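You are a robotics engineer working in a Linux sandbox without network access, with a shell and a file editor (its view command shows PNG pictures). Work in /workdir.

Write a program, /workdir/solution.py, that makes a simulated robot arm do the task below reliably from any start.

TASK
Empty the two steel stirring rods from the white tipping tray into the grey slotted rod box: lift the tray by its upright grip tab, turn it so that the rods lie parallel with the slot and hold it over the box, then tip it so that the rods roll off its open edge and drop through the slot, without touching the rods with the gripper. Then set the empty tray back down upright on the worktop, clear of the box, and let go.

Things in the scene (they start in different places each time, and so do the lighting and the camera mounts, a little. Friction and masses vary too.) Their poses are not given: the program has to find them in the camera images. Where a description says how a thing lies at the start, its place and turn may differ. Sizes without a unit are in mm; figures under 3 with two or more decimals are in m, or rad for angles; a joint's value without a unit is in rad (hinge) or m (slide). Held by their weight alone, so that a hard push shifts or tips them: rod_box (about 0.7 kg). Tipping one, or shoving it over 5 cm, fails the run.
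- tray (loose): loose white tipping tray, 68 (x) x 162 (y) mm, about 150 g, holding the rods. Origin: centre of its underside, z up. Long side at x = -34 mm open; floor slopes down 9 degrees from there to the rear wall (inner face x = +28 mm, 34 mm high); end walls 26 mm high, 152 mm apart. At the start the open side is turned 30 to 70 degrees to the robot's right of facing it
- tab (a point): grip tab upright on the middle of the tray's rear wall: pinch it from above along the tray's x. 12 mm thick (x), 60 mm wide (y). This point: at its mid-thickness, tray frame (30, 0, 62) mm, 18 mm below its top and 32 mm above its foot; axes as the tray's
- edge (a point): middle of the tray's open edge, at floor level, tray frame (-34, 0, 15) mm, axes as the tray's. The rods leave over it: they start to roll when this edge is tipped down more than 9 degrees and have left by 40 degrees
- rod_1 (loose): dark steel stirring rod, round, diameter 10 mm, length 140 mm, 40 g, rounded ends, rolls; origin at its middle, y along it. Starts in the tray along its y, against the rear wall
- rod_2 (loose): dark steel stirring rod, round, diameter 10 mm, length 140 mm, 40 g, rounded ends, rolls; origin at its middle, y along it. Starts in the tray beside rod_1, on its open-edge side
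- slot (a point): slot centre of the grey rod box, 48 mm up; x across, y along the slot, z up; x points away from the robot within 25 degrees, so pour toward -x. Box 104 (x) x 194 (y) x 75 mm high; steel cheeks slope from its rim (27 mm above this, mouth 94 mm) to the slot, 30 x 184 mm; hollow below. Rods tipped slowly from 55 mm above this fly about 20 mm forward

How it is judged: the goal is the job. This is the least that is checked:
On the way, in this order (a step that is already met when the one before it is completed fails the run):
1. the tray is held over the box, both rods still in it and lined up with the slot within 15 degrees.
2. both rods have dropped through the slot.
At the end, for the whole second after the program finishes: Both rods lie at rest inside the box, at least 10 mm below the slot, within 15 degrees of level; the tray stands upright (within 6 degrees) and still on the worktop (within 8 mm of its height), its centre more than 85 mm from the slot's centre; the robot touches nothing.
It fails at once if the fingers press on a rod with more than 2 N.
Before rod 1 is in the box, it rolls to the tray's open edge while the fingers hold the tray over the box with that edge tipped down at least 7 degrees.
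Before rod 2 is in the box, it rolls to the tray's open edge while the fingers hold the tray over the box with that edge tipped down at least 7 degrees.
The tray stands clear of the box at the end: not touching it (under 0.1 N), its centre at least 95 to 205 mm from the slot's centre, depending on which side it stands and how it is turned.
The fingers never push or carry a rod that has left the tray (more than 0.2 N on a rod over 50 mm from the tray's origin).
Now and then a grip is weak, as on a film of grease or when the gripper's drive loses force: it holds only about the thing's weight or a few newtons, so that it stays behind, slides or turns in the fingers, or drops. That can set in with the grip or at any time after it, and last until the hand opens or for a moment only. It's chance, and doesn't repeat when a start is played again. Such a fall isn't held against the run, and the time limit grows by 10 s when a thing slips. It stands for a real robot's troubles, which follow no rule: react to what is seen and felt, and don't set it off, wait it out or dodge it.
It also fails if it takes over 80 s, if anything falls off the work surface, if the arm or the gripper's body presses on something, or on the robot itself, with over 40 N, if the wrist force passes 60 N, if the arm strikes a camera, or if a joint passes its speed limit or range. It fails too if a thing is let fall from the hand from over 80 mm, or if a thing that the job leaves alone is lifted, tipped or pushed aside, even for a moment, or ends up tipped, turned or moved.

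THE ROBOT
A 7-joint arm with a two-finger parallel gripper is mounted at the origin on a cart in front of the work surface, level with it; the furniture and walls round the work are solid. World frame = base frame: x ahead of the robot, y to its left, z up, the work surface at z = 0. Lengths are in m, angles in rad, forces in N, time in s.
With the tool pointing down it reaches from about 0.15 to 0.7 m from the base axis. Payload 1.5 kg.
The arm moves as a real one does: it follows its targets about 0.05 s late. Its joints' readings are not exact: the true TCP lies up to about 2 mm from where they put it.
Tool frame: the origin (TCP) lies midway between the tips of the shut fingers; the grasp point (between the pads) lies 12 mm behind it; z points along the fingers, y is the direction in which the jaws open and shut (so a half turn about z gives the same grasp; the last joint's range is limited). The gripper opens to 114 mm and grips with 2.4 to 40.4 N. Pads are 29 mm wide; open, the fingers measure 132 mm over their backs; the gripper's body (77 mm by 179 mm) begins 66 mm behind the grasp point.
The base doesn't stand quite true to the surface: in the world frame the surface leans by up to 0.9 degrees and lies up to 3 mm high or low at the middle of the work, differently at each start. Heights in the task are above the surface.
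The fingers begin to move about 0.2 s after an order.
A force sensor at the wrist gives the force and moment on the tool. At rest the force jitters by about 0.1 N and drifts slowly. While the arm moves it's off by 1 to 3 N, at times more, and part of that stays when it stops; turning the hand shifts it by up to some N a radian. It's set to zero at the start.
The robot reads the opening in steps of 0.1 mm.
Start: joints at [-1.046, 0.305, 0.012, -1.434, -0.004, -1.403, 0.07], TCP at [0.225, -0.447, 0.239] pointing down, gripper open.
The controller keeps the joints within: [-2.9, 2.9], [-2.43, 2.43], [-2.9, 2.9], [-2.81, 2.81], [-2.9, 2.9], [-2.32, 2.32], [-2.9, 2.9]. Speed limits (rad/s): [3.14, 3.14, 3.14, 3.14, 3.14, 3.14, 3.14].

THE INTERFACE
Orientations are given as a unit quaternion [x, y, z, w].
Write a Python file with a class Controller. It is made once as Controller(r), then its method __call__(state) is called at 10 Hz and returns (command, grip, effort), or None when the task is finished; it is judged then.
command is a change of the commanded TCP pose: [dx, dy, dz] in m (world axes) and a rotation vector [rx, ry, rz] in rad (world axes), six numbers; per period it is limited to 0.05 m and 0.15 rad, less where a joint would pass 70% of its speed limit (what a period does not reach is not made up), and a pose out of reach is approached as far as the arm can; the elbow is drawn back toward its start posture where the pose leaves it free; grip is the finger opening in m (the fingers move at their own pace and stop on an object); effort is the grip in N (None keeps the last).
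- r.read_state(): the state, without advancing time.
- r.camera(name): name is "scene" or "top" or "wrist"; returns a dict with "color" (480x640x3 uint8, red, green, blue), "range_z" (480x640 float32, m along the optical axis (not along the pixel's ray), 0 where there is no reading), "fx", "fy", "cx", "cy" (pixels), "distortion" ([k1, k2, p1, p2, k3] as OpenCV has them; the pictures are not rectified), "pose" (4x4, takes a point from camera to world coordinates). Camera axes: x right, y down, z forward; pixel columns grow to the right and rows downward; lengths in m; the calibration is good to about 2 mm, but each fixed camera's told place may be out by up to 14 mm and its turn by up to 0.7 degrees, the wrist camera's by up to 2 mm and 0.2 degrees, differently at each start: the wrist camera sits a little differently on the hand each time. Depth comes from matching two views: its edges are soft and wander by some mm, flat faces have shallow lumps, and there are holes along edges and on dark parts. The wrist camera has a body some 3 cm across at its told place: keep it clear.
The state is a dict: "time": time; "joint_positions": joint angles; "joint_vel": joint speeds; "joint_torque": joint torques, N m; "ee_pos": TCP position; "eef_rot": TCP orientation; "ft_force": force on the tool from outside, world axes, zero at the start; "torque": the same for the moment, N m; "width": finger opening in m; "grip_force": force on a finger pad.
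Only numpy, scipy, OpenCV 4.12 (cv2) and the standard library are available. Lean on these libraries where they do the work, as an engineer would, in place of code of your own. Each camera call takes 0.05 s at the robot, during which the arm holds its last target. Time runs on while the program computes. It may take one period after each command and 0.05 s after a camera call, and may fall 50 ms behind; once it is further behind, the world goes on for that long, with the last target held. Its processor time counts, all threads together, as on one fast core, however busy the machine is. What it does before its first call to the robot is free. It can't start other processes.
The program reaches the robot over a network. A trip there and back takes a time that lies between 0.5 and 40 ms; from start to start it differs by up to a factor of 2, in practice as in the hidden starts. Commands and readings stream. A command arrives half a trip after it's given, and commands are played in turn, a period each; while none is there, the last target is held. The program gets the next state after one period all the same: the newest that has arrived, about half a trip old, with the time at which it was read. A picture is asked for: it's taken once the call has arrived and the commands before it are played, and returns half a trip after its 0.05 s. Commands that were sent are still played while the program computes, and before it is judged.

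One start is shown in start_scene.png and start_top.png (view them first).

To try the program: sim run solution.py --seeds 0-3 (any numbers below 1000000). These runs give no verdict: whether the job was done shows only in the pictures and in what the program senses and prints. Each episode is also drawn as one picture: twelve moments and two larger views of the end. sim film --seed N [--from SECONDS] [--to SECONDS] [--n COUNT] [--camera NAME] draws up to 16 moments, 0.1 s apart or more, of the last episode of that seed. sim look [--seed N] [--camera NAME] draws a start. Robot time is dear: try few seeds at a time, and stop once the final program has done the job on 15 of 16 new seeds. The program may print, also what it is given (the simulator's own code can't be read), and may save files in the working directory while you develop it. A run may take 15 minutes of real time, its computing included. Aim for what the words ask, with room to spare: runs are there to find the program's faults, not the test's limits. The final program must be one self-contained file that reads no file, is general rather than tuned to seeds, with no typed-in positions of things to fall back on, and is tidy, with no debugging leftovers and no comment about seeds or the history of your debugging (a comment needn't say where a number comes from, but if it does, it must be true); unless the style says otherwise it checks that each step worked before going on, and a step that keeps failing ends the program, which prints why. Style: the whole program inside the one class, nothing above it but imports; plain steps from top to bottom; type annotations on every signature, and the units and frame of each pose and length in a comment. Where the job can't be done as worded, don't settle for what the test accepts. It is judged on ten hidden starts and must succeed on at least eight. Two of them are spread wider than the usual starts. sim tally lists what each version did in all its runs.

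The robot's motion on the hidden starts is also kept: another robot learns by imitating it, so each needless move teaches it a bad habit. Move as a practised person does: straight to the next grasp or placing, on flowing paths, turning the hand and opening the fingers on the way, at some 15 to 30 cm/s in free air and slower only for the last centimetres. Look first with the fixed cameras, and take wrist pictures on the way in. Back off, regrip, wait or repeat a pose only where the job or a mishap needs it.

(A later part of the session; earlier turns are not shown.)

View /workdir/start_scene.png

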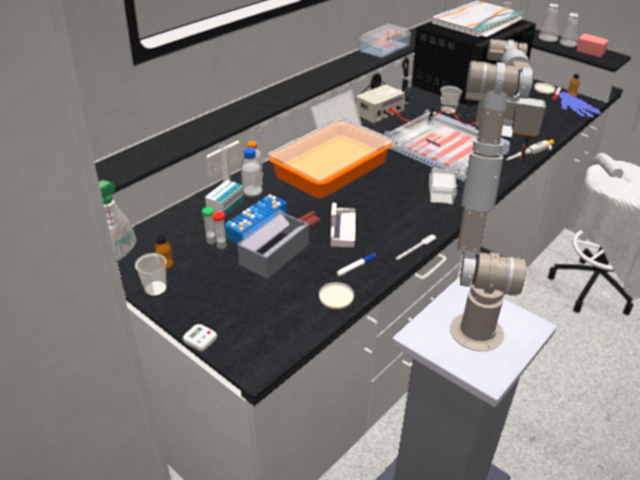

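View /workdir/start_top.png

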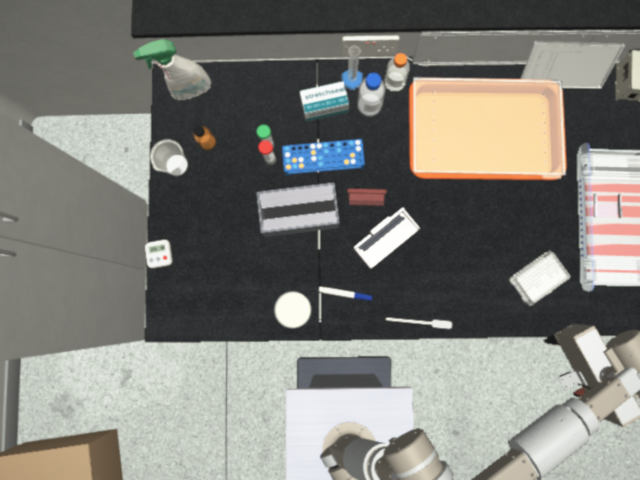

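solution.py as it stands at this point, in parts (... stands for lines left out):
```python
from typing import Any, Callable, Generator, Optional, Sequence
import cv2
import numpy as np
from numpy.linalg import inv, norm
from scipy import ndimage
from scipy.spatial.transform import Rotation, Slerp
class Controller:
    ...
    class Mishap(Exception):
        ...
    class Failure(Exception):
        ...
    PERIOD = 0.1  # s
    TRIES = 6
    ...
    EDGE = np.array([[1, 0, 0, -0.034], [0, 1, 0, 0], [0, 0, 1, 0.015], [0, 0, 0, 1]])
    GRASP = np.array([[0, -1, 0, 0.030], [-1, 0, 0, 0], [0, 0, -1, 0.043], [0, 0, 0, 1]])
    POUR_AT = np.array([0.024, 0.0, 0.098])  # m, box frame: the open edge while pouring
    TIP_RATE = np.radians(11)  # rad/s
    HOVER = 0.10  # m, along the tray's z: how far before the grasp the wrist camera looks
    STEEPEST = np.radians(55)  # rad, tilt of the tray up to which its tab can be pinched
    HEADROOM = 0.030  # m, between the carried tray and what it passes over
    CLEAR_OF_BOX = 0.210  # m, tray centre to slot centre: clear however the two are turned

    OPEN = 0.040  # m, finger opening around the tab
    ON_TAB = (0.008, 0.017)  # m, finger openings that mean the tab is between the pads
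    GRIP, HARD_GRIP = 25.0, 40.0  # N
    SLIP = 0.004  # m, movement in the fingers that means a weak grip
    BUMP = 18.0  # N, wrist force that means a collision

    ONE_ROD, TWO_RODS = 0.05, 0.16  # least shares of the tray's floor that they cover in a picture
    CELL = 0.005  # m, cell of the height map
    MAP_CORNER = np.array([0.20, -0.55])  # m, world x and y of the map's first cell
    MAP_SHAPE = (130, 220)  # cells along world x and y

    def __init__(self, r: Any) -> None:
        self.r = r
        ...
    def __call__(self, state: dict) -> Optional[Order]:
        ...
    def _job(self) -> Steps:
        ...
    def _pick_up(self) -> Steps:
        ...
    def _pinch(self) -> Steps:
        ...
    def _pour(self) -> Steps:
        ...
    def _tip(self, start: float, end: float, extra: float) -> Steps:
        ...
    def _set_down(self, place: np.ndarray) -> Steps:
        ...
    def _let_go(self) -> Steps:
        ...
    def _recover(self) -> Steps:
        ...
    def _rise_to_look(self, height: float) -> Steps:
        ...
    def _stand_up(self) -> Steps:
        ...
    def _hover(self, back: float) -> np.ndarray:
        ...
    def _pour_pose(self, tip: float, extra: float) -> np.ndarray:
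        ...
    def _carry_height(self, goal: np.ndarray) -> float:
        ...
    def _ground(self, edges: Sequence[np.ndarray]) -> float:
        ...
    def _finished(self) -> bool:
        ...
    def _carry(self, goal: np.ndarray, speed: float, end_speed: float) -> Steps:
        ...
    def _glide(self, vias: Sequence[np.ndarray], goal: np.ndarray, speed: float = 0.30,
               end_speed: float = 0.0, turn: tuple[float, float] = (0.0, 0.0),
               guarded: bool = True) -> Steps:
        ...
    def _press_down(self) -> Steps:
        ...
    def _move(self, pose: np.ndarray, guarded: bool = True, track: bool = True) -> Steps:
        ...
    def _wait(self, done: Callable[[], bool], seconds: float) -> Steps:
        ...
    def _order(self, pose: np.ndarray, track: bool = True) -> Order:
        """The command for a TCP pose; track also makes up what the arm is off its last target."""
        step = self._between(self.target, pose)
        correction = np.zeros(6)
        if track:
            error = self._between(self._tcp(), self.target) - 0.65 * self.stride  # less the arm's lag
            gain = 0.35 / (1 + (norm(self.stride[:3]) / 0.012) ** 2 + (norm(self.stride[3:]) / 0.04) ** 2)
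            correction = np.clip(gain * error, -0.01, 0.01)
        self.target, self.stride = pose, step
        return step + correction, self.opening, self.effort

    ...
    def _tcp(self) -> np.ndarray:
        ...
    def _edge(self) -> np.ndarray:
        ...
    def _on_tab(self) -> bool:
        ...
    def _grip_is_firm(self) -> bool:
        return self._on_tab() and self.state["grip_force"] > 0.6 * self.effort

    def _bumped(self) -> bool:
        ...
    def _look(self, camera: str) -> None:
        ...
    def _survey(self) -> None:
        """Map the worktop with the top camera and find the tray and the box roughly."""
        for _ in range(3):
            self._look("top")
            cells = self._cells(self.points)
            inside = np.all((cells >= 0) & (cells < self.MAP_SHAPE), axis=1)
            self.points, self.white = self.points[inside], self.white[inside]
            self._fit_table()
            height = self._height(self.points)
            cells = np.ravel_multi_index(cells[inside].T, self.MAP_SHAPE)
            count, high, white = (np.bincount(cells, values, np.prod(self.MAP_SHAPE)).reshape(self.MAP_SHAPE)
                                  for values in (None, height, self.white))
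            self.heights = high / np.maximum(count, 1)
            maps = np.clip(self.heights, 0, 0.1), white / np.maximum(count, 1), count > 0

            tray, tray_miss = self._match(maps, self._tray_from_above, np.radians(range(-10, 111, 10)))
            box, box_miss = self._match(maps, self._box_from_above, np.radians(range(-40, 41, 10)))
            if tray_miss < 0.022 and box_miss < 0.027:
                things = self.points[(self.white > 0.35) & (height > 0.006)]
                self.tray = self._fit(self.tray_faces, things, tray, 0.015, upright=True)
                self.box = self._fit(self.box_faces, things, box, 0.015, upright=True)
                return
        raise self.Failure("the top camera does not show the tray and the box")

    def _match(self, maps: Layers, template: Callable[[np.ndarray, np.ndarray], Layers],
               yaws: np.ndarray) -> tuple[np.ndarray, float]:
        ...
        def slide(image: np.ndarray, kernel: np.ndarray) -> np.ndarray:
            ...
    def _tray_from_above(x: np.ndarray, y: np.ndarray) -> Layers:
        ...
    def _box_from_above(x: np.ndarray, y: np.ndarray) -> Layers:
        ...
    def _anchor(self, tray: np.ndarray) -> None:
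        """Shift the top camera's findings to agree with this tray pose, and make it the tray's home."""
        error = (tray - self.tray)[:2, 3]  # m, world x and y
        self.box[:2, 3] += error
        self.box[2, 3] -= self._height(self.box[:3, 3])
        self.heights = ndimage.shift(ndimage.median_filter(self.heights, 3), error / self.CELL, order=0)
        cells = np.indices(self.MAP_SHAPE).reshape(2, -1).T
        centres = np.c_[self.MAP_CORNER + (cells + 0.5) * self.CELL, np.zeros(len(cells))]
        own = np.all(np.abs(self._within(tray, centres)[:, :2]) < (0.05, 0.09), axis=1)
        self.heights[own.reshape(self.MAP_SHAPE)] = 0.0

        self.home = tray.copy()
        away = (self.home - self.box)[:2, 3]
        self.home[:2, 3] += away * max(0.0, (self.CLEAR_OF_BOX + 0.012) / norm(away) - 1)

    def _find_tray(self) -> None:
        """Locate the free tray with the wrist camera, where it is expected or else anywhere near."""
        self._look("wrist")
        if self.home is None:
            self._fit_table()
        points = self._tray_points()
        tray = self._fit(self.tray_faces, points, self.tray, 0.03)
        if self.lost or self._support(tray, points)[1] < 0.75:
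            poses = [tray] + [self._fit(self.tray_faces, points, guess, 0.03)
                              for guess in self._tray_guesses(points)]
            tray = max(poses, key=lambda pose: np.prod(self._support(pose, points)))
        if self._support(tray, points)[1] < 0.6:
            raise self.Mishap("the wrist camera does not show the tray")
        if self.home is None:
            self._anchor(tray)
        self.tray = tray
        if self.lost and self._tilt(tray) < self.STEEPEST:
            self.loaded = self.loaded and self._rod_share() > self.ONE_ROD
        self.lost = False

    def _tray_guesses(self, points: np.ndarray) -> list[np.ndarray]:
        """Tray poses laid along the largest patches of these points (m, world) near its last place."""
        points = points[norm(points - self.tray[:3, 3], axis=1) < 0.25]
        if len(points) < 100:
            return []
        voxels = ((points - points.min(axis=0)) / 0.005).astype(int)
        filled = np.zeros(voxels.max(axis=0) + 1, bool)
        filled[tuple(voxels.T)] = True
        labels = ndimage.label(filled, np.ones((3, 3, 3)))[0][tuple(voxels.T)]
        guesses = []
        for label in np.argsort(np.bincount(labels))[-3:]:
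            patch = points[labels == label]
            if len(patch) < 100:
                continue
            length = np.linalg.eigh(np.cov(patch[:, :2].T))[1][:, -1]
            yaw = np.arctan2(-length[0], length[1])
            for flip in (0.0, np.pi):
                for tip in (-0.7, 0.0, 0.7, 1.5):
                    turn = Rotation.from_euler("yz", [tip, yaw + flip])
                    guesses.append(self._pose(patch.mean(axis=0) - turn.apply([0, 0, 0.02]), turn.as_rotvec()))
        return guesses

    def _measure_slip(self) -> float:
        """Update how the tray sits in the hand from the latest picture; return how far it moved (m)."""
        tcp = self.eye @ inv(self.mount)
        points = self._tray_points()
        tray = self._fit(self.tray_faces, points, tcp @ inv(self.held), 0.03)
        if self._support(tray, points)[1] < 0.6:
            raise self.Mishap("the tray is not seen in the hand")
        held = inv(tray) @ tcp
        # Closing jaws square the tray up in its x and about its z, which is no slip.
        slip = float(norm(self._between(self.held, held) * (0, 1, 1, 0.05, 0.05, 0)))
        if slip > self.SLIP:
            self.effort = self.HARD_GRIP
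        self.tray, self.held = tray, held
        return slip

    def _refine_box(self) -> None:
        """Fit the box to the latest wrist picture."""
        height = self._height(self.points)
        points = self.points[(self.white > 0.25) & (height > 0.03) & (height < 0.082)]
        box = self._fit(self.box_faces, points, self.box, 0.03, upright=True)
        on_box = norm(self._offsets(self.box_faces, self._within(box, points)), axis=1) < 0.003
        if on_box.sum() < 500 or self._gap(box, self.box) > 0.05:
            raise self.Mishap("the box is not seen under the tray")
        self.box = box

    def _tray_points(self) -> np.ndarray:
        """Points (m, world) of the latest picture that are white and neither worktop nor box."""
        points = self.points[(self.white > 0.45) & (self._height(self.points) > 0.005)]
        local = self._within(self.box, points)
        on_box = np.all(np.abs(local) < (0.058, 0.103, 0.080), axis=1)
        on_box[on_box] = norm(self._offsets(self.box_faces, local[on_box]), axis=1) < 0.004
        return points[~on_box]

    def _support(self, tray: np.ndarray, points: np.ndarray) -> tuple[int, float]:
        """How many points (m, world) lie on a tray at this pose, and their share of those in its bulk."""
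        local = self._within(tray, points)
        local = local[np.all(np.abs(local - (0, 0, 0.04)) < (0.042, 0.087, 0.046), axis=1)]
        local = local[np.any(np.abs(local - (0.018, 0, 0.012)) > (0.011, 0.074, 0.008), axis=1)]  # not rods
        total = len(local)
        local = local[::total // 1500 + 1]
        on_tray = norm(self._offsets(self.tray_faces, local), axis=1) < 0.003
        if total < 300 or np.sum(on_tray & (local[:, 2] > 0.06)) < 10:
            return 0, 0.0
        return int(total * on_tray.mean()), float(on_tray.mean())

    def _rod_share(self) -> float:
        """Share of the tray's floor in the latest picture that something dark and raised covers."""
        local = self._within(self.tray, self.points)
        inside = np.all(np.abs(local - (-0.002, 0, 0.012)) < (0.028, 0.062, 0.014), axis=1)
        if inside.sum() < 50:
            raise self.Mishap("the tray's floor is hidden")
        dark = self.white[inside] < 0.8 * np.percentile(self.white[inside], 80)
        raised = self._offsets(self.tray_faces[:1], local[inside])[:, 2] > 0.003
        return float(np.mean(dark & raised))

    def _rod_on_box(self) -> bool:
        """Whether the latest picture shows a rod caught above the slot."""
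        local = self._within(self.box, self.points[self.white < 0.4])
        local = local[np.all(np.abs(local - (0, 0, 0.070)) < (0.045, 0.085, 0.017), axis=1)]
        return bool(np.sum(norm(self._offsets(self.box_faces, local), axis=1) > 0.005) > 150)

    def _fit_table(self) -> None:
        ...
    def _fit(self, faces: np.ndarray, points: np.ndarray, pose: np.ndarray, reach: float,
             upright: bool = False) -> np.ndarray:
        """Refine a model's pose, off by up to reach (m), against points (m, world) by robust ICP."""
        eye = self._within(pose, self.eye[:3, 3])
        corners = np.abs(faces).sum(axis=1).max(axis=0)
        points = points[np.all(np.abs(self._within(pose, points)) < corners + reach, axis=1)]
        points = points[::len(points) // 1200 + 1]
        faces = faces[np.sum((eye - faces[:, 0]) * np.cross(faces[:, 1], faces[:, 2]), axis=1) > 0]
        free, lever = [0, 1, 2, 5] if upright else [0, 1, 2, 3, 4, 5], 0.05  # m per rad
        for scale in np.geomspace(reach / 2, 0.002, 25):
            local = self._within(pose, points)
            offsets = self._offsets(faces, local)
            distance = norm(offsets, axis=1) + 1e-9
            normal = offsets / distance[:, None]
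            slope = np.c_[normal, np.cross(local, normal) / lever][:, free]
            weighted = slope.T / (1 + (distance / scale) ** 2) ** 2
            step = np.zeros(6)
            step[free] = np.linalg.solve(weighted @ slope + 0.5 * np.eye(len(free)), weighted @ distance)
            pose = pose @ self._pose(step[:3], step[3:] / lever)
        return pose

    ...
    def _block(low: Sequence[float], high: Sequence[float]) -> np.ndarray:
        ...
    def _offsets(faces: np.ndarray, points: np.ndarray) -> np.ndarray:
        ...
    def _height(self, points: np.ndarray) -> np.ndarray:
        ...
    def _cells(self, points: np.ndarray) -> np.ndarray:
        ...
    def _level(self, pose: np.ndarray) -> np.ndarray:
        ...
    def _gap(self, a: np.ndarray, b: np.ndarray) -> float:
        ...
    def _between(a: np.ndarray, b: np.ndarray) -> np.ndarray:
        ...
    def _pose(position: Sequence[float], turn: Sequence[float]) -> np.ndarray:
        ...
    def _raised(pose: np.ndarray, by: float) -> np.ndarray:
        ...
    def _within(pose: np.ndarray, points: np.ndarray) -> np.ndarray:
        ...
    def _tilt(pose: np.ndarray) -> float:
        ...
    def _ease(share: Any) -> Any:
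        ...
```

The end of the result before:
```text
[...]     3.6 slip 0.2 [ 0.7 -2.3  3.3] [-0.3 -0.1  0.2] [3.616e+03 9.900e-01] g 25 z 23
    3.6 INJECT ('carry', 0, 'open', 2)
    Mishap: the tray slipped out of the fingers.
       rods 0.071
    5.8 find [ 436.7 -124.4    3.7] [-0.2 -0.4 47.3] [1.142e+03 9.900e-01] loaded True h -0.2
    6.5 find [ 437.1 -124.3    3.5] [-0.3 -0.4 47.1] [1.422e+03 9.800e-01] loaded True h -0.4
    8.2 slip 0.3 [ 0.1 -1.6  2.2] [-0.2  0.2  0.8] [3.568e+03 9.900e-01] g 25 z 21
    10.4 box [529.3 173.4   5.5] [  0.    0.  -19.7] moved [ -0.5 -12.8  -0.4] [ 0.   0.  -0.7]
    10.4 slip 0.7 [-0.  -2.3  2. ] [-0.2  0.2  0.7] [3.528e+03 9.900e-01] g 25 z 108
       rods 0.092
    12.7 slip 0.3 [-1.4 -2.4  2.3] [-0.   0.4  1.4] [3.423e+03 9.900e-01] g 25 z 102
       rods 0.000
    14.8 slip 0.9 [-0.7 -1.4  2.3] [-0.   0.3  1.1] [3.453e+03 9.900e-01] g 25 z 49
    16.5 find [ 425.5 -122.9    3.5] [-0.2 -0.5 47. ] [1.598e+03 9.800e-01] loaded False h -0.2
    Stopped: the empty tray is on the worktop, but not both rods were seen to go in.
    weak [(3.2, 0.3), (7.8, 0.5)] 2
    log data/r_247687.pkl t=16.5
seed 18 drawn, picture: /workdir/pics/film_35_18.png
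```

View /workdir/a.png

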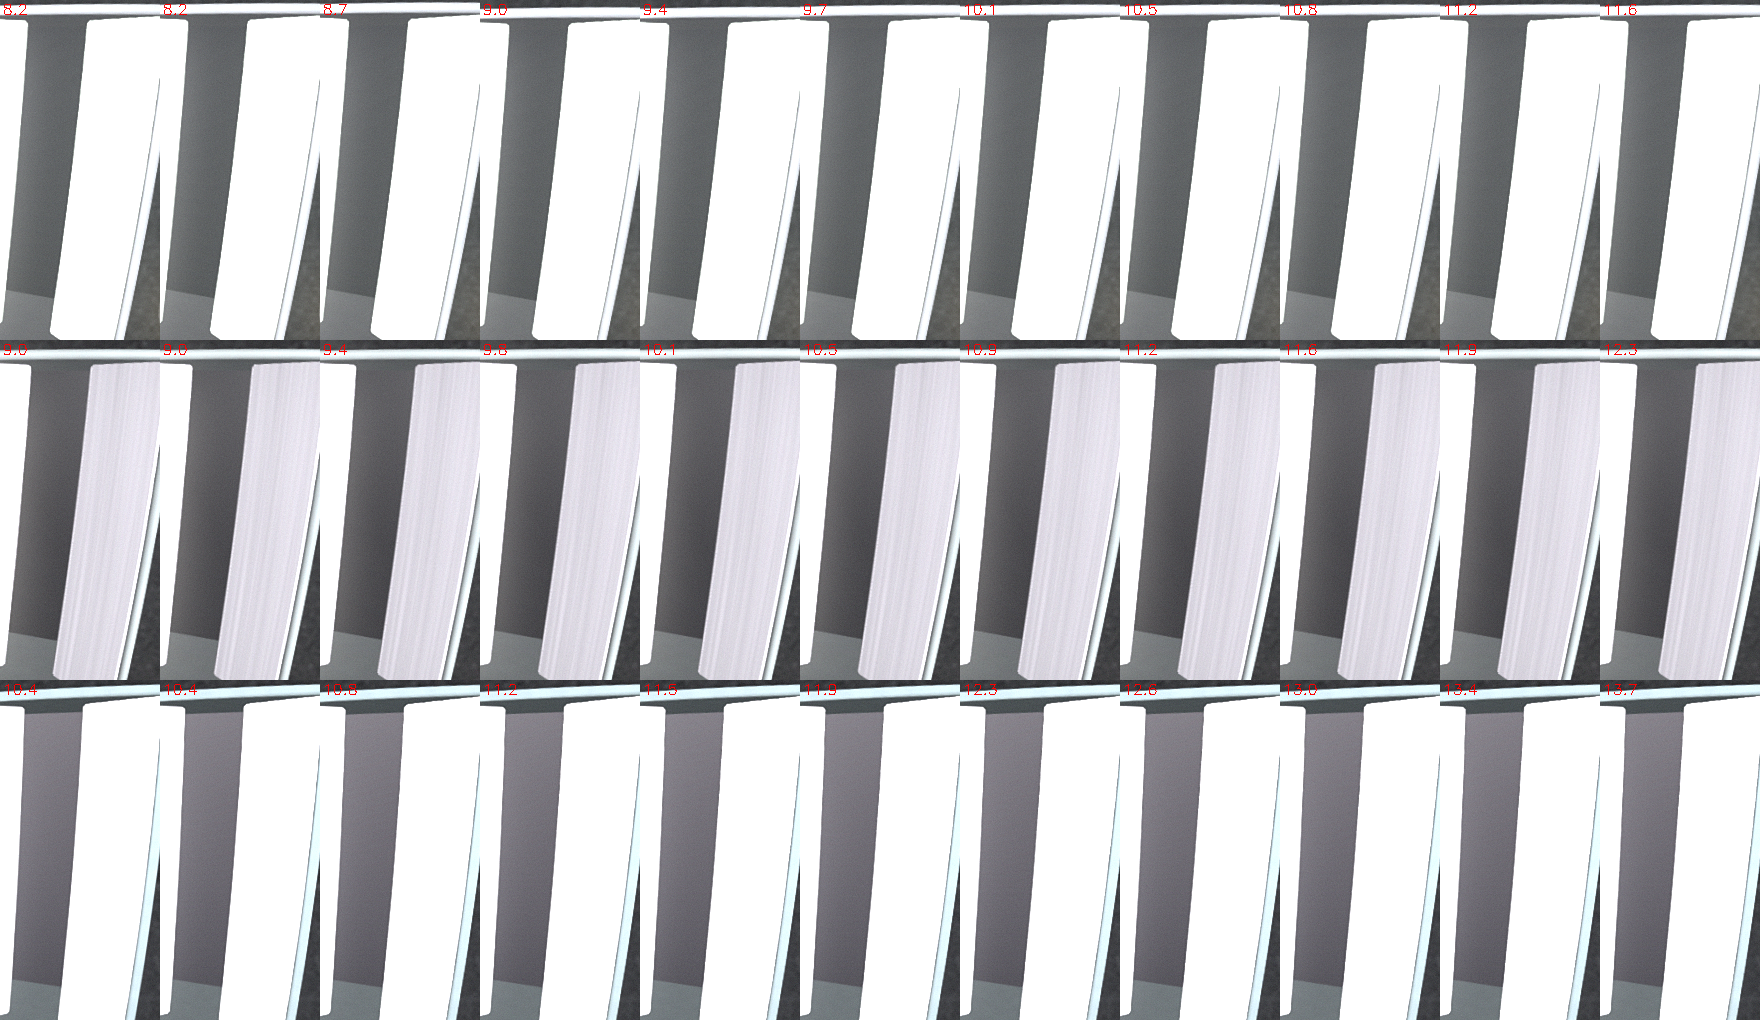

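```bash
cd /workdir; sed -i 's/ONE_ROD, TWO_RODS = 0.05, 0.16/ONE_ROD, TWO_RODS = 0.03, 0.16/' solution.py; sed -n 1,400p solution.py; awk 'length>108{print FNR": "length}' solution.py
```

```text
from typing import Any, Callable, Generator, Optional, Sequence

import cv2
import numpy as np
from numpy.linalg import inv, norm
from scipy import ndimage
from scipy.spatial.transform import Rotation, Slerp


class Controller:
    """Pours two rods from a tipping tray into a slotted box and puts the tray back.

    Lengths are in m, angles in rad, forces in N and times in s. A pose is a 4x4 matrix, in the
    world frame unless its comment names another. Tray frame: origin under its centre, x toward
    the rear wall, z up. Edge frame: the same axes at the middle of the open edge. Box frame:
    origin on the worktop under the slot's centre, x across the slot, z up.
    """

    Order = tuple[np.ndarray, float, float]  # TCP step (m, rad, world axes), opening (m), grip (N)
    Steps = Generator[Order, None, None]
    Layers = tuple[np.ndarray, np.ndarray, np.ndarray]

    class Mishap(Exception):
        """A step went wrong and may be tried again."""

    class Failure(Exception):
        """The job cannot go on."""

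    PERIOD = 0.1  # s
    TRIES = 6

    # Poses in the tray frame (m): the open edge, and the TCP when the jaws pinch the tab.
    EDGE = np.array([[1, 0, 0, -0.034], [0, 1, 0, 0], [0, 0, 1, 0.015], [0, 0, 0, 1]])
    GRASP = np.array([[0, -1, 0, 0.030], [-1, 0, 0, 0], [0, 0, -1, 0.043], [0, 0, 0, 1]])
    POUR_AT = np.array([0.024, 0.0, 0.098])  # m, box frame: the open edge while pouring
    TIP_RATE = np.radians(11)  # rad/s
    HOVER = 0.10  # m, along the tray's z: how far before the grasp the wrist camera looks
    STEEPEST = np.radians(55)  # rad, tilt of the tray up to which its tab can be pinched
    HEADROOM = 0.030  # m, between the carried tray and what it passes over
    CLEAR_OF_BOX = 0.210  # m, tray centre to slot centre: clear however the two are turned

    OPEN = 0.040  # m, finger opening around the tab
    ON_TAB = (0.008, 0.017)  # m, finger openings that mean the tab is between the pads
    GRIP, HARD_GRIP = 25.0, 40.0  # N
    SLIP = 0.004  # m, movement in the fingers that means a weak grip
    BUMP = 18.0  # N, wrist force that means a collision

    ONE_ROD, TWO_RODS = 0.03, 0.16  # least shares of the tray's floor that they cover in a picture
    CELL = 0.005  # m, cell of the height map
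    MAP_CORNER = np.array([0.20, -0.55])  # m, world x and y of the map's first cell
    MAP_SHAPE = (130, 220)  # cells along world x and y

    def __init__(self, r: Any) -> None:
        self.r = r
        self.state: dict = {}
        self.target = np.eye(4)  # TCP pose last commanded
        self.stride = np.zeros(6)  # the step that led to it (m, rad, world axes)
        self.opening, self.effort = self.OPEN, self.GRIP  # m, N

        self.rays: dict[str, np.ndarray] = {}  # per camera: pixel rays at unit depth, camera frame
        self.mount = np.eye(4)  # wrist camera pose, tool frame
        self.eye = np.eye(4)  # camera pose of the latest picture
        self.points = np.zeros((0, 3))  # m, world: the latest picture's points
        self.white = np.zeros(0)  # their darkest colour channel, 0 to 1

        self.table = np.zeros(3)  # worktop plane: world z = a x + b y + c (m)
        self.heights = np.zeros(self.MAP_SHAPE)  # m above the worktop
        self.tray = np.eye(4)  # tray pose last seen
        self.box = np.eye(4)  # box pose
        self.home: Optional[np.ndarray] = None  # tray pose to return it to
        self.held: Optional[np.ndarray] = None  # TCP pose in the tray frame, while holding
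        self.lost = False  # the tray has to be looked for
        self.loaded = True  # rods were last seen in the tray
        self.poured = False  # both rods were seen to leave it over the slot

        # Surfaces as rectangles (m), in the tray frame and in the box frame.
        self.tray_faces = np.concatenate([
            [[(-0.003, 0, 0.0101), (0.031, 0, -0.0049), (0, 0.076, 0)]],  # floor
            [[(-0.034, 0, 0.0075), (0, 0, 0.0075), (0, 0.076, 0)]],  # front
            [[(0, 0, 0), (0, 0.081, 0), (0.034, 0, 0)]],  # underside
            self._block((0.028, -0.081, 0.0), (0.034, 0.081, 0.034)),  # rear wall
            self._block((-0.034, 0.076, 0.0), (0.028, 0.081, 0.026)),  # end walls
            self._block((-0.034, -0.081, 0.0), (0.028, -0.076, 0.026)),
            self._block((0.024, -0.030, 0.030), (0.036, 0.030, 0.080))])  # tab
        self.box_faces = np.concatenate([
            [[(0.031, 0, 0.0615), (0.016, 0, 0.0135), (0, 0.092, 0)]],  # cheeks
            [[(-0.031, 0, 0.0615), (0.016, 0, -0.0135), (0, 0.092, 0)]],
            self._block((0.047, -0.097, 0.0), (0.052, 0.097, 0.075)),  # walls
            self._block((-0.052, -0.097, 0.0), (-0.047, 0.097, 0.075)),
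            self._block((-0.047, 0.092, 0.0), (0.047, 0.097, 0.075)),
            self._block((-0.047, -0.097, 0.0), (0.047, -0.092, 0.075))])
        self.script = self._job()

    def __call__(self, state: dict) -> Optional[Order]:
        self.state = state
        try:
            return next(self.script, None)
        except self.Failure as failure:
            print(f"Stopped: {failure}.")
            return None

    # ------------------------------------------------------------------ the job

    def _job(self) -> Steps:
        """Pick up, pour, set down and check; after a mishap, go on from what is then seen."""
        self.target = self._tcp()
        self.mount = inv(self.target) @ self.r.camera("wrist")["pose"]
        self._survey()
        for _ in range(self.TRIES):
            try:
                if self.lost:
                    self._find_tray()
                if self.tray[2, 0] < -0.8:  # its x points down: it lies on its rear wall
                    yield from self._stand_up()
                if self.held is None and not self._finished():
                    yield from self._pick_up()
                if self.held is not None and self.loaded:
                    yield from self._pour()
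                if self.held is not None:
                    yield from self._set_down(self.home)
                if self._finished():
                    break
                trouble = "the tray keeps slipping" if self.loaded else "the tray does not stand well"
            except self.Mishap as mishap:
                trouble = str(mishap)
                print(f"Mishap: {trouble}.")
                yield from self._recover()
        else:
            raise self.Failure(f"out of tries, {trouble}")
        if not self.poured:
            raise self.Failure("the empty tray is on the worktop, but not both rods were seen to go in")
        print("Done: the rods are poured and the tray is back on the worktop.")

    def _pick_up(self) -> Steps:
        """Swing in over the tab, correct by the wrist camera, pinch it and start the lift."""
        if self._tilt(self.tray) > self.STEEPEST:
            raise self.Failure("the tray has fallen over and its tab cannot be pinched")
        self.opening = self.OPEN
        hover = self._hover(self.HOVER)
        if norm(hover[:3, 3] - self.target[:3, 3]) > 0.03:
            yield from self._glide([self._hover(self.HOVER + 0.05)[:3, 3]], hover, end_speed=0.16)
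        self._find_tray()
        yield from self._glide([self._hover(0.05)[:3, 3]], self._hover(0.0), speed=0.18, turn=(0.0, 0.03))
        yield from self._pinch()

        # Lift clear, levelling a tray that lay askew, and see whether it came along.
        place = self.tray
        lifted = self._raised(self._level(self._edge()), 0.025 + 0.08 * np.sin(self._tilt(place)))
        yield from self._glide([], lifted, end_speed=0.12, turn=(0.015, 0.0))
        self._look("wrist")
        if self._measure_slip() > self.SLIP or not self._grip_is_firm():
            print("Mishap: the grip is weak, setting the tray down to grip it again.")
            yield from self._set_down(place)

    def _pinch(self) -> Steps:
        """Shut the fingers on the tab, once more if the grip feels weak."""
        for _ in range(3):
            self.opening = 0.0
            yield from self._wait(self._grip_is_firm, 0.9)
            if self._grip_is_firm():
                self.held = inv(self.tray) @ self._tcp()
                return
            if not self._on_tab():
                raise self.Mishap("the fingers missed the tab")
            yield from self._let_go()
        raise self.Mishap("the fingers do not grip")

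    def _pour(self) -> Steps:
        """Carry the tray over the box, line it up by the wrist camera and tip it until empty."""
        arrival = self.box @ self._pose((0.015, 0, 0), (0, 0, 0))  # edge pose: level, over the slot's lip
        arrival[2, 3] = self._carry_height(arrival)
        yield from self._carry(arrival, speed=0.25, end_speed=0.0)

        self._look("wrist")
        self._refine_box()
        self._measure_slip()
        if self._gap(self.held, self.GRASP) > 0.025:
            print("Mishap: the tray has slid too far to pour, taking it back to grip it again.")
            return
        both_rods = self._rod_share() > self.TWO_RODS

        # Stay above anything tall that stands just behind the box.
        rolling = self._pour_pose(np.radians(9), 0.0)
        extra = max(0.0, self._ground([rolling]) + 0.022 - rolling[2, 3])  # m, up
        start = 0.0
        for end in np.radians([23, 42]):
            yield from self._tip(start, end, extra)
            self._look("wrist")
            self._measure_slip()
            self.loaded = self._rod_share() > self.ONE_ROD
            if not self.loaded:
                self.poured = both_rods and not self._rod_on_box()
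                return
            start = end
        raise self.Mishap("the rods do not roll out")

    def _tip(self, start: float, end: float, extra: float) -> Steps:
        """Tip slowly about the open edge between two angles (rad), extra (m) above POUR_AT.

        What is left of the way to the pouring place is made up before the rods begin to roll.
        """
        offset = inv(self._pour_pose(start, extra)) @ self._edge()  # pose, edge frame
        turn = Rotation.from_matrix(offset[:3, :3]).as_rotvec()
        count = int(np.ceil((end - start) / (self.TIP_RATE * self.PERIOD))) + 1
        pace = np.r_[0.5, np.ones(count - 2), 0.5]
        for step, share in enumerate(np.cumsum(pace) / pace.sum(), 1):
            left = 1 - self._ease(step / 7)
            edge = self._pour_pose(start + share * (end - start), extra)
            edge = edge @ self._pose(offset[:3, 3] * left, turn * left)
            yield from self._move(edge @ inv(self.EDGE) @ self.held)

    def _set_down(self, place: np.ndarray) -> Steps:
        """Bring the tray to the pose place, lower it until it bears, let go and withdraw."""
        goal = place @ self.EDGE  # edge pose
        if norm((self._edge() - goal)[:2, 3]) > 0.04:
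            yield from self._carry(self._raised(goal, 0.035), speed=0.27, end_speed=0.12)
            self._look("wrist")
            self._measure_slip()
        yield from self._glide([], self._raised(goal, 0.002), speed=0.12, end_speed=0.02)
        yield from self._press_down()
        self.tray = self._tcp() @ inv(self.held)
        if self.tray[2, 3] - place[2, 3] > 0.015:
            raise self.Mishap("the tray did not come down to its place")
        yield from self._let_go()
        yield from self._glide([], self._hover(self.HOVER), guarded=False)
        self._find_tray()

    def _let_go(self) -> Steps:
        """Open the fingers and check that they have left the tab."""
        self.held, self.opening = None, self.OPEN
        yield from self._wait(lambda: self.state["width"] > 0.022, 2.0)
        if self.state["width"] <= 0.022:
            raise self.Failure("the fingers do not open")

    def _recover(self) -> Steps:
        """Brake and rise: a little with the tray still in hand, otherwise to look for it."""
        where = self._tcp()
        if self._bumped():
            yield self._order(where, track=False)
        else:
            for _ in range(2):
                step = self._pose(self.stride[:3] / 2, self.stride[3:] / 2)
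                step[:3, 3] += self.target[:3, 3]
                step[:3, :3] = step[:3, :3] @ self.target[:3, :3]
                yield self._order(step)
        self.stride = np.zeros(6)

        if self.held is not None and self._on_tab():
            yield from self._glide([], self._raised(self._edge(), 0.02), guarded=False)
            self._look("wrist")
            try:
                self._measure_slip()
                return
            except self.Mishap:
                if self._on_tab():
                    raise self.Failure("something is in the fingers, but the tray is not seen there")
        if self.held is not None:
            self.tray = where @ inv(self.held)
        yield from self._let_go()
        yield from self._rise_to_look(min(max(where[2, 3], 0.12) + 0.09, 0.32))

    def _rise_to_look(self, height: float) -> Steps:
        """Raise the TCP to a height (m, world z) over the tray's last place, to look for it."""
        self.lost, self.opening = True, self.OPEN
        view = self._level(self.tray) @ self.GRASP
        view[2, 3] = height
        yield from self._glide([self._raised(self.target, 0.05)[:3, 3]], view, guarded=False)

    def _stand_up(self) -> Steps:
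        """Right a tray on its rear wall: press on its raised edge and draw it over, like a book."""
        edge = self.tray @ self.EDGE
        pivot = self.tray @ self._pose((0.034, 0, 0), (0, 0, 0))  # the corner it turns on
        touch = self._level(edge) @ self.GRASP
        touch[:3, 3] = edge[:3, 3]
        self.opening = 0.0
        yield from self._glide([self._raised(touch, 0.05)[:3, 3]], self._raised(touch, 0.004),
                               speed=0.2, end_speed=0.02, turn=(0.0, 0.05))
        yield from self._press_down()

        touch = self.target
        for angle in np.radians(np.arange(3, 64, 3)):
            turned = pivot @ self._pose((0, 0, 0), (0, -angle, 0)) @ inv(pivot) @ edge
            pose = touch.copy()
            pose[:3, 3] += (turned - edge)[:3, 3]
            yield from self._move(pose, track=False)
        self.tray = self._level(pivot) @ self._pose((-0.034, 0, 0), (0, 0, 0))
        yield from self._rise_to_look(0.18)
        self._find_tray()
        if self._tilt(self.tray) > self.STEEPEST:
            raise self.Mishap("the fallen tray did not stand up")

    # ------------------------------------------------------------------ places

    def _hover(self, back: float) -> np.ndarray:
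        """TCP pose of the grasp, drawn back (m) along the tray's z."""
        return self.tray @ self._raised(self.GRASP, back)

    def _pour_pose(self, tip: float, extra: float) -> np.ndarray:
        """Edge pose over the slot, tipped down by tip (rad) and raised by extra (m)."""
        return self.box @ self._pose(self.POUR_AT + (0, 0, extra), (0, -tip, 0))

    def _carry_height(self, goal: np.ndarray) -> float:
        """World z (m) of the edge that clears everything on the way to the edge pose goal."""
        start = self._edge()
        turning = Slerp([0, 1], Rotation.from_matrix([start[:3, :3], goal[:3, :3]]))
        way = [self._pose(start[:3, 3] + share * (goal - start)[:3, 3], turning(share).as_rotvec())
               for share in np.linspace(0, 1, 15)]
        return self._ground(way) + self.HEADROOM + self.EDGE[2, 3]

    def _ground(self, edges: Sequence[np.ndarray]) -> float:
        """World z (m) of the highest thing under the tray at these edge poses."""
        outline = np.mgrid[-0.01:0.08:10j, -0.09:0.09:19j, 0:0:1j].reshape(3, -1).T  # m, edge frame
        under = np.vstack([outline @ edge[:3, :3].T + edge[:3, 3] for edge in edges])
        cells = np.clip(self._cells(under), 0, np.array(self.MAP_SHAPE) - 1)
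        worktop = under[:, 2] - self._height(under)
        return float(np.max(worktop + self.heights[tuple(cells.T)]))

    def _finished(self) -> bool:
        """Whether the tray was seen empty and flat on the worktop, away from the box."""
        return bool(not self.loaded and self._tilt(self.tray) < np.radians(4)
                    and abs(self._height(self.tray[:3, 3])) < 0.005
                    and norm((self.tray - self.box)[:2, 3]) > self.CLEAR_OF_BOX)

    # ------------------------------------------------------------------ motion

    def _carry(self, goal: np.ndarray, speed: float, end_speed: float) -> Steps:
        """Take the tray up, across and down to the edge pose goal (speeds in m/s)."""
        start, height = self._edge(), self._carry_height(goal)
        rise, sink = (max(0.0, height - pose[2, 3]) for pose in (start, goal))  # m
        vias = [self._raised(pose, up)[:3, 3] for pose, up in ((start, rise), (goal, sink)) if up > 0.005]
        yield from self._glide(vias, goal, speed, end_speed, turn=(rise / 2, sink / 3))

    def _glide(self, vias: Sequence[np.ndarray], goal: np.ndarray, speed: float = 0.30,
               end_speed: float = 0.0, turn: tuple[float, float] = (0.0, 0.0),
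               guarded: bool = True) -> Steps:
        """Move past the via points (m, world) to the pose goal on a path with rounded corners.

        The path is the open edge's while the tray is held, the TCP's otherwise. Speeds are in
        m/s; turn gives the lengths (m) at its start and its end on which the hand does not turn.
        """
        holding = self.held is not None
        start = self._edge() if holding else self.target
        to_tcp = inv(start) @ self.target
        accel = 0.6 if holding and self.loaded else 0.9  # m/s^2; the rods roll out at 1.5

        corners = np.array([start[:3, 3], *vias, goal[:3, 3]])
        pieces, u = [corners[:1]], np.linspace(0, 1, 40)[:, None]
        for a, b, c in zip(corners, corners[1:], corners[2:]):
            enter, leave = (b + (p - b) * min(0.95 if len(vias) == 1 else 0.5,
                                              (0.07 if holding else 0.15) / (norm(p - b) + 1e-6))
                            for p in (a, c))
            pieces.append((1 - u) ** 2 * enter + 2 * u * (1 - u) * b + u ** 2 * leave)
        path = np.vstack(pieces + [corners[-1:]])
        run = np.r_[0, np.cumsum(norm(np.diff(path, axis=0), axis=1) + 1e-7)]
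        s, ds = np.linspace(0, run[-1], 100, retstep=True)  # m along the path
        path = np.column_stack([np.interp(s, run, axis) for axis in path.T])

        # Speed along the path, limited by its bends, by the hand's turning and by accel.
        rotations = Rotation.from_matrix([start[:3, :3], goal[:3, :3]])
        before, after = np.minimum(turn, 0.35 * s[-1])
        turned = self._ease((s - before) / (s[-1] - before - after))
        twist = np.gradient(turned, ds) * (rotations[0].inv() * rotations[1]).magnitude()  # rad/m
        bend = norm(np.gradient(np.gradient(path, ds, axis=0), ds, axis=0), axis=1)  # 1/m
        limit = np.minimum(speed ** 2, np.minimum(accel / (bend + 1e-6), 1 / (twist + 1e-6) ** 2))
        limit[0] = min(limit[0], (norm(self.stride[:3]) / self.PERIOD) ** 2)
        limit[-1] = min(limit[-1], end_speed ** 2)
        ahead = s[None] - s[:, None]
        v = np.sqrt(np.min(limit + accel * np.where(ahead > 0, 1.2 * ahead, -2 * ahead), axis=1))
        t = np.r_[0, np.cumsum(2 * ds / (v[1:] + v[:-1]))]

        turning = Slerp([0, 1], rotations)
        for now in np.linspace(0, t[-1], max(1, round(t[-1] / self.PERIOD)) + 1)[1:]:
            position = [np.interp(now, t, axis) for axis in path.T]
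            pose = self._pose(position, turning(np.interp(now, t, turned)).as_rotvec())
            yield from self._move(pose @ to_tcp, guarded)

    def _press_down(self) -> Steps:
        """Creep down, by 12 mm at most, until the wrist feels something bear."""
        free = min(self.state["ft_force"][2], 0.0)  # N, world z
        for _ in range(8):
            if self.state["ft_force"][2] > free + 3.5:
                return
            yield self._order(self._raised(self.target, -0.0015), track=False)

    def _move(self, pose: np.ndarray, guarded: bool = True, track: bool = True) -> Steps:
        """One period's move to a TCP pose, watching for a collision and for the tray's loss."""
        yield self._order(pose, track)
        if guarded and self.held is not None and not self._on_tab():
            raise self.Mishap("the tray slipped out of the fingers")
        if guarded and self._bumped():
            raise self.Mishap("the hand bumped into something")

    def _wait(self, done: Callable[[], bool], seconds: float) -> Steps:
        """Hold still until done, for at most seconds."""
        for _ in range(round(seconds / self.PERIOD)):
            yield self._order(self.target, track=False)
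            if done():
                return

    def _order(self, pose: np.ndarray, track: bool = True) -> Order:
458: 109
568: 111
```

```bash
cd /workdir; python3 - <<'E'
s=open('solution.py').read()
def rep(a,b):
    global s
    assert s.count(a)==1,a
    s=s.replace(a,b)
rep('''        if guarded and self.held is not None and not self._on_tab():
            raise self.Mishap("the tray slipped out of the fingers")
''','''        if guarded and self.held is not None and not self._grip_is_firm():
            self.effort = self.HARD_GRIP
            if not self._on_tab() or self.state["grip_force"] < 0.05:  # N
                raise self.Mishap("the fingers lost their hold on the tray")
''')
rep('''"""One period's move to a TCP pose, watching for a collision and for the tray's loss."""''','''"""One period's move to a TCP pose, minding collisions and squeezing if the grip fades."""''')
rep("> 0.6 * self.effort","> 0.5 * self.effort")
rep('''            except self.Mishap:
                if self._on_tab():
                    raise self.Failure("something is in the fingers, but the tray is not seen there")
''','''            except self.Mishap as mishap:
                print(f"Mishap: {mishap}.")
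''')
rep('''        both_rods = self._rod_share() > self.TWO_RODS
''','''        rods = self._rod_share()
        self.loaded = rods > self.ONE_ROD
        if not self.loaded:
            return
''')
rep("self.poured = both_rods and not","self.poured = rods > self.TWO_RODS and not")
a=s.index("        points = self._tray_points()\n        tray = self._fit(self.tray_faces, points, self.tray, 0.03)"); b=s.index("        if self.home is None:\n            self._anchor")
s=s[:a]+"        tray = self._locate(self.tray)\n"+s[b:]
rep('''    def _tray_guesses(self, points: np.ndarray) -> list[np.ndarray]:
        """Tray poses laid along the largest patches of these points (m, world) near its last place."""
        points = points[norm(points - self.tray[:3, 3], axis=1) < 0.25]
''','''    def _locate(self, expected: np.ndarray) -> np.ndarray:
        """Tray pose in the latest picture: near the expected pose, or else the best within 0.25 m."""
        points = self._tray_points()
        tray = self._fit(self.tray_faces, points, expected, 0.03)
        if self.lost or self._support(tray, points)[1] < 0.75:
            near = points[norm(points - expected[:3, 3], axis=1) < 0.25]
            poses = [self._fit(self.tray_faces, points, guess, 0.03) for guess in self._tray_guesses(near)]
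            tray = max([tray, *poses], key=lambda pose: np.prod(self._support(pose, points)))
        if self._support(tray, points)[1] < 0.6:
            raise self.Mishap("the wrist camera does not show the tray")
        return tray

    def _tray_guesses(self, points: np.ndarray) -> list[np.ndarray]:
        """Tray poses laid along the largest patches of these points (m, world)."""
''')
rep('"""Locate the free tray with the wrist camera, where it is expected or else anywhere near."""','"""Locate the free tray with the wrist camera; after a fall, see whether it still holds rods."""')
rep('''        points = self._tray_points()
        tray = self._fit(self.tray_faces, points, tcp @ inv(self.held), 0.03)
        if self._support(tray, points)[1] < 0.6:
            raise self.Mishap("the tray is not seen in the hand")
        held = inv(tray) @ tcp
''','''        tray = self._locate(tcp @ inv(self.held))
        held = inv(tray) @ tcp  # TCP pose, tray frame
        if np.any(np.abs(held[:3, 3] - (0.030, 0, 0.050)) > (0.012, 0.045, 0.032)):  # m, around the tab
            raise self.Mishap("the tab is not between the fingers")
''')
rep("        tcp = self.eye @ inv(self.mount)\n","        tcp = self.eye @ inv(self.mount)  # TCP pose when the picture was taken\n")
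# units and frames
rep("        hover = self._hover(self.HOVER)\n        if norm(hover[:3, 3] - self.target[:3, 3]) > 0.03:","        hover = self._hover(self.HOVER)  # TCP pose\n        if norm(hover[:3, 3] - self.target[:3, 3]) > 0.03:  # m")
rep("""        place = self.tray
        lifted = self._raised(self._level(self._edge()), 0.025 + 0.08 * np.sin(self._tilt(place)))
        yield from self._glide([], lifted,""","""        place = self.tray  # tray pose
        lift = 0.025 + 0.08 * np.sin(self._tilt(place))  # m, up
        yield from self._glide([], self._raised(self._level(self._edge()), lift),""")
rep('"""Shut the fingers on the tab, once more if the grip feels weak."""','"""Shut the fingers on the tab; open and shut them again if the grip feels weak."""')
rep("self.GRASP) > 0.025:","self.GRASP) > 0.025:  # m")
rep("self._pour_pose(np.radians(9), 0.0)\n","self._pour_pose(np.radians(9), 0.0)  # edge pose as the rods start to roll\n")
rep("[:2, 3]) > 0.04:","[:2, 3]) > 0.04:  # m, across the worktop")
rep("place[2, 3] > 0.015:","place[2, 3] > 0.015:  # m, world z")
rep('self.state["width"] <= 0.022:','self.state["width"] <= 0.022:  # m')
rep("        where = self._tcp()\n","        where = self._tcp()  # TCP pose at the mishap\n")
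rep("""                step = self._pose(self.stride[:3] / 2, self.stride[3:] / 2)
                step[:3, 3] += self.target[:3, 3]
                step[:3, :3] = step[:3, :3] @ self.target[:3, :3]
                yield self._order(step)
""","""                pose = self._pose((0, 0, 0), self.stride[3:] / 2) @ self.target  # TCP pose
                pose[:3, 3] = self.target[:3, 3] + self.stride[:3] / 2
                yield self._order(pose)
""")
rep("        view = self._level(self.tray) @ self.GRASP\n","        view = self._level(self.tray) @ self.GRASP  # TCP pose\n")
rep("        edge = self.tray @ self.EDGE\n","        edge = self.tray @ self.EDGE  # edge pose\n")
rep("# the corner it turns on","# pose of the corner it turns on")
rep("        touch = self._level(edge) @ self.GRASP\n","        touch = self._level(edge) @ self.GRASP  # TCP pose\n")
rep("        start = self._edge()\n        turning","        start = self._edge()  # edge pose\n        turning")
rep("        to_tcp = inv(start) @ self.target\n","        to_tcp = inv(start) @ self.target  # TCP pose in the frame that follows the path\n")
rep("""        corners = np.array([start[:3, 3], *vias, goal[:3, 3]])
""","""        corners = np.array([start[:3, 3], *vias, goal[:3, 3]])  # m, world
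        cut = 0.07 if holding else 0.15  # m, how far from a corner its rounding may begin
        most = 0.95 if len(vias) == 1 else 0.5  # share of a leg that one rounding may take
""")
rep("""            enter, leave = (b + (p - b) * min(0.95 if len(vias) == 1 else 0.5,
                                              (0.07 if holding else 0.15) / (norm(p - b) + 1e-6))
                            for p in (a, c))
""","""            enter, leave = (b + (p - b) * min(most, cut / (norm(p - b) + 1e-6)) for p in (a, c))
""")
rep("limited by its bends, by the hand's turning and by accel.","limited by its bends, by turning at 1 rad/s and by accel.")
rep("""            gain = 0.35 / (1 + (norm(self.stride[:3]) / 0.012) ** 2 + (norm(self.stride[3:]) / 0.04) ** 2)
""","""            haste = (norm(self.stride[:3]) / 0.012) ** 2 + (norm(self.stride[3:]) / 0.04) ** 2
            gain = 0.35 / (1 + haste)
""")
rep("""                    guesses.append(self._pose(patch.mean(axis=0) - turn.apply([0, 0, 0.02]), turn.as_rotvec()))
""","""                    origin = patch.mean(axis=0) - turn.apply([0, 0, 0.02])  # m, world
                    guesses.append(self._pose(origin, turn.as_rotvec()))
""")
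rep("if tray_miss < 0.022 and box_miss < 0.027:","if tray_miss < 0.022 and box_miss < 0.027:  # m")
rep("        local = self._within(self.box, points)\n        on_box","        local = self._within(self.box, points)  # m, box frame\n        on_box")
rep("        local = self._within(tray, points)\n","        local = self._within(tray, points)  # m, tray frame\n")
rep("        local = self._within(self.tray, self.points)\n","        local = self._within(self.tray, self.points)  # m, tray frame\n")
rep("self.points[self.white < 0.4])\n","self.points[self.white < 0.4])  # m, box frame\n")
rep("        height = self._height(self.points)\n        points =","        height = self._height(self.points)  # m above the worktop\n        points =")
rep("        eye = self._within(pose, self.eye[:3, 3])\n","        eye = self._within(pose, self.eye[:3, 3])  # m, model frame\n")
rep("""        free, lever = [0, 1, 2, 5] if upright else [0, 1, 2, 3, 4, 5], 0.05  # m per rad
""","""        free = [0, 1, 2, 5] if upright else [0, 1, 2, 3, 4, 5]  # of the shifts and turns in x, y, z
        lever = 0.05  # m, weighs turns against shifts
""")
rep("        away = (self.home - self.box)[:2, 3]\n","        away = (self.home - self.box)[:2, 3]  # m, world x and y\n")
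open('solution.py','w').write(s)
E
awk 'length>110{print FNR": "length}' solution.py; sim run solution.py --seeds 100-103
```

```text
149: 116
seed 100: ran (15.05 s, 0.24 s of it while the program computed)
  peaks (forces smoothed over 0.04 s; joint_speed as a share of its limit): {'wrist_N': 4.64, 'joint_speed': 0.2}
  printed:
    Done: the rods are poured and the tray is back on the worktop.
seed 101: ran (13.34 s, 0.24 s of it while the program computed)
  peaks (forces smoothed over 0.04 s; joint_speed as a share of its limit): {'wrist_N': 5.75, 'joint_speed': 0.3}
  printed:
    Done: the rods are poured and the tray is back on the worktop.
seed 102: ran (14.46 s, 0.24 s of it while the program computed)
  peaks (forces smoothed over 0.04 s; joint_speed as a share of its limit): {'wrist_N': 6.32, 'joint_speed': 0.25}
  printed:
    Done: the rods are poured and the tray is back on the worktop.
seed 103: ran (12.95 s, 0.24 s of it while the program computed)
  peaks (forces smoothed over 0.04 s; joint_speed as a share of its limit): {'wrist_N': 8.82, 'joint_speed': 0.39}
  printed:
    Done: the rods are poured and the tray is back on the worktop.
seed 100 drawn, picture: /workdir/pics/film_39_100.png
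seed 101 drawn, picture: /workdir/pics/film_39_101.png
seed 102 drawn, picture: /workdir/pics/film_39_102.png
seed 103 drawn, picture: /workdir/pics/film_39_103.png
4 run
```

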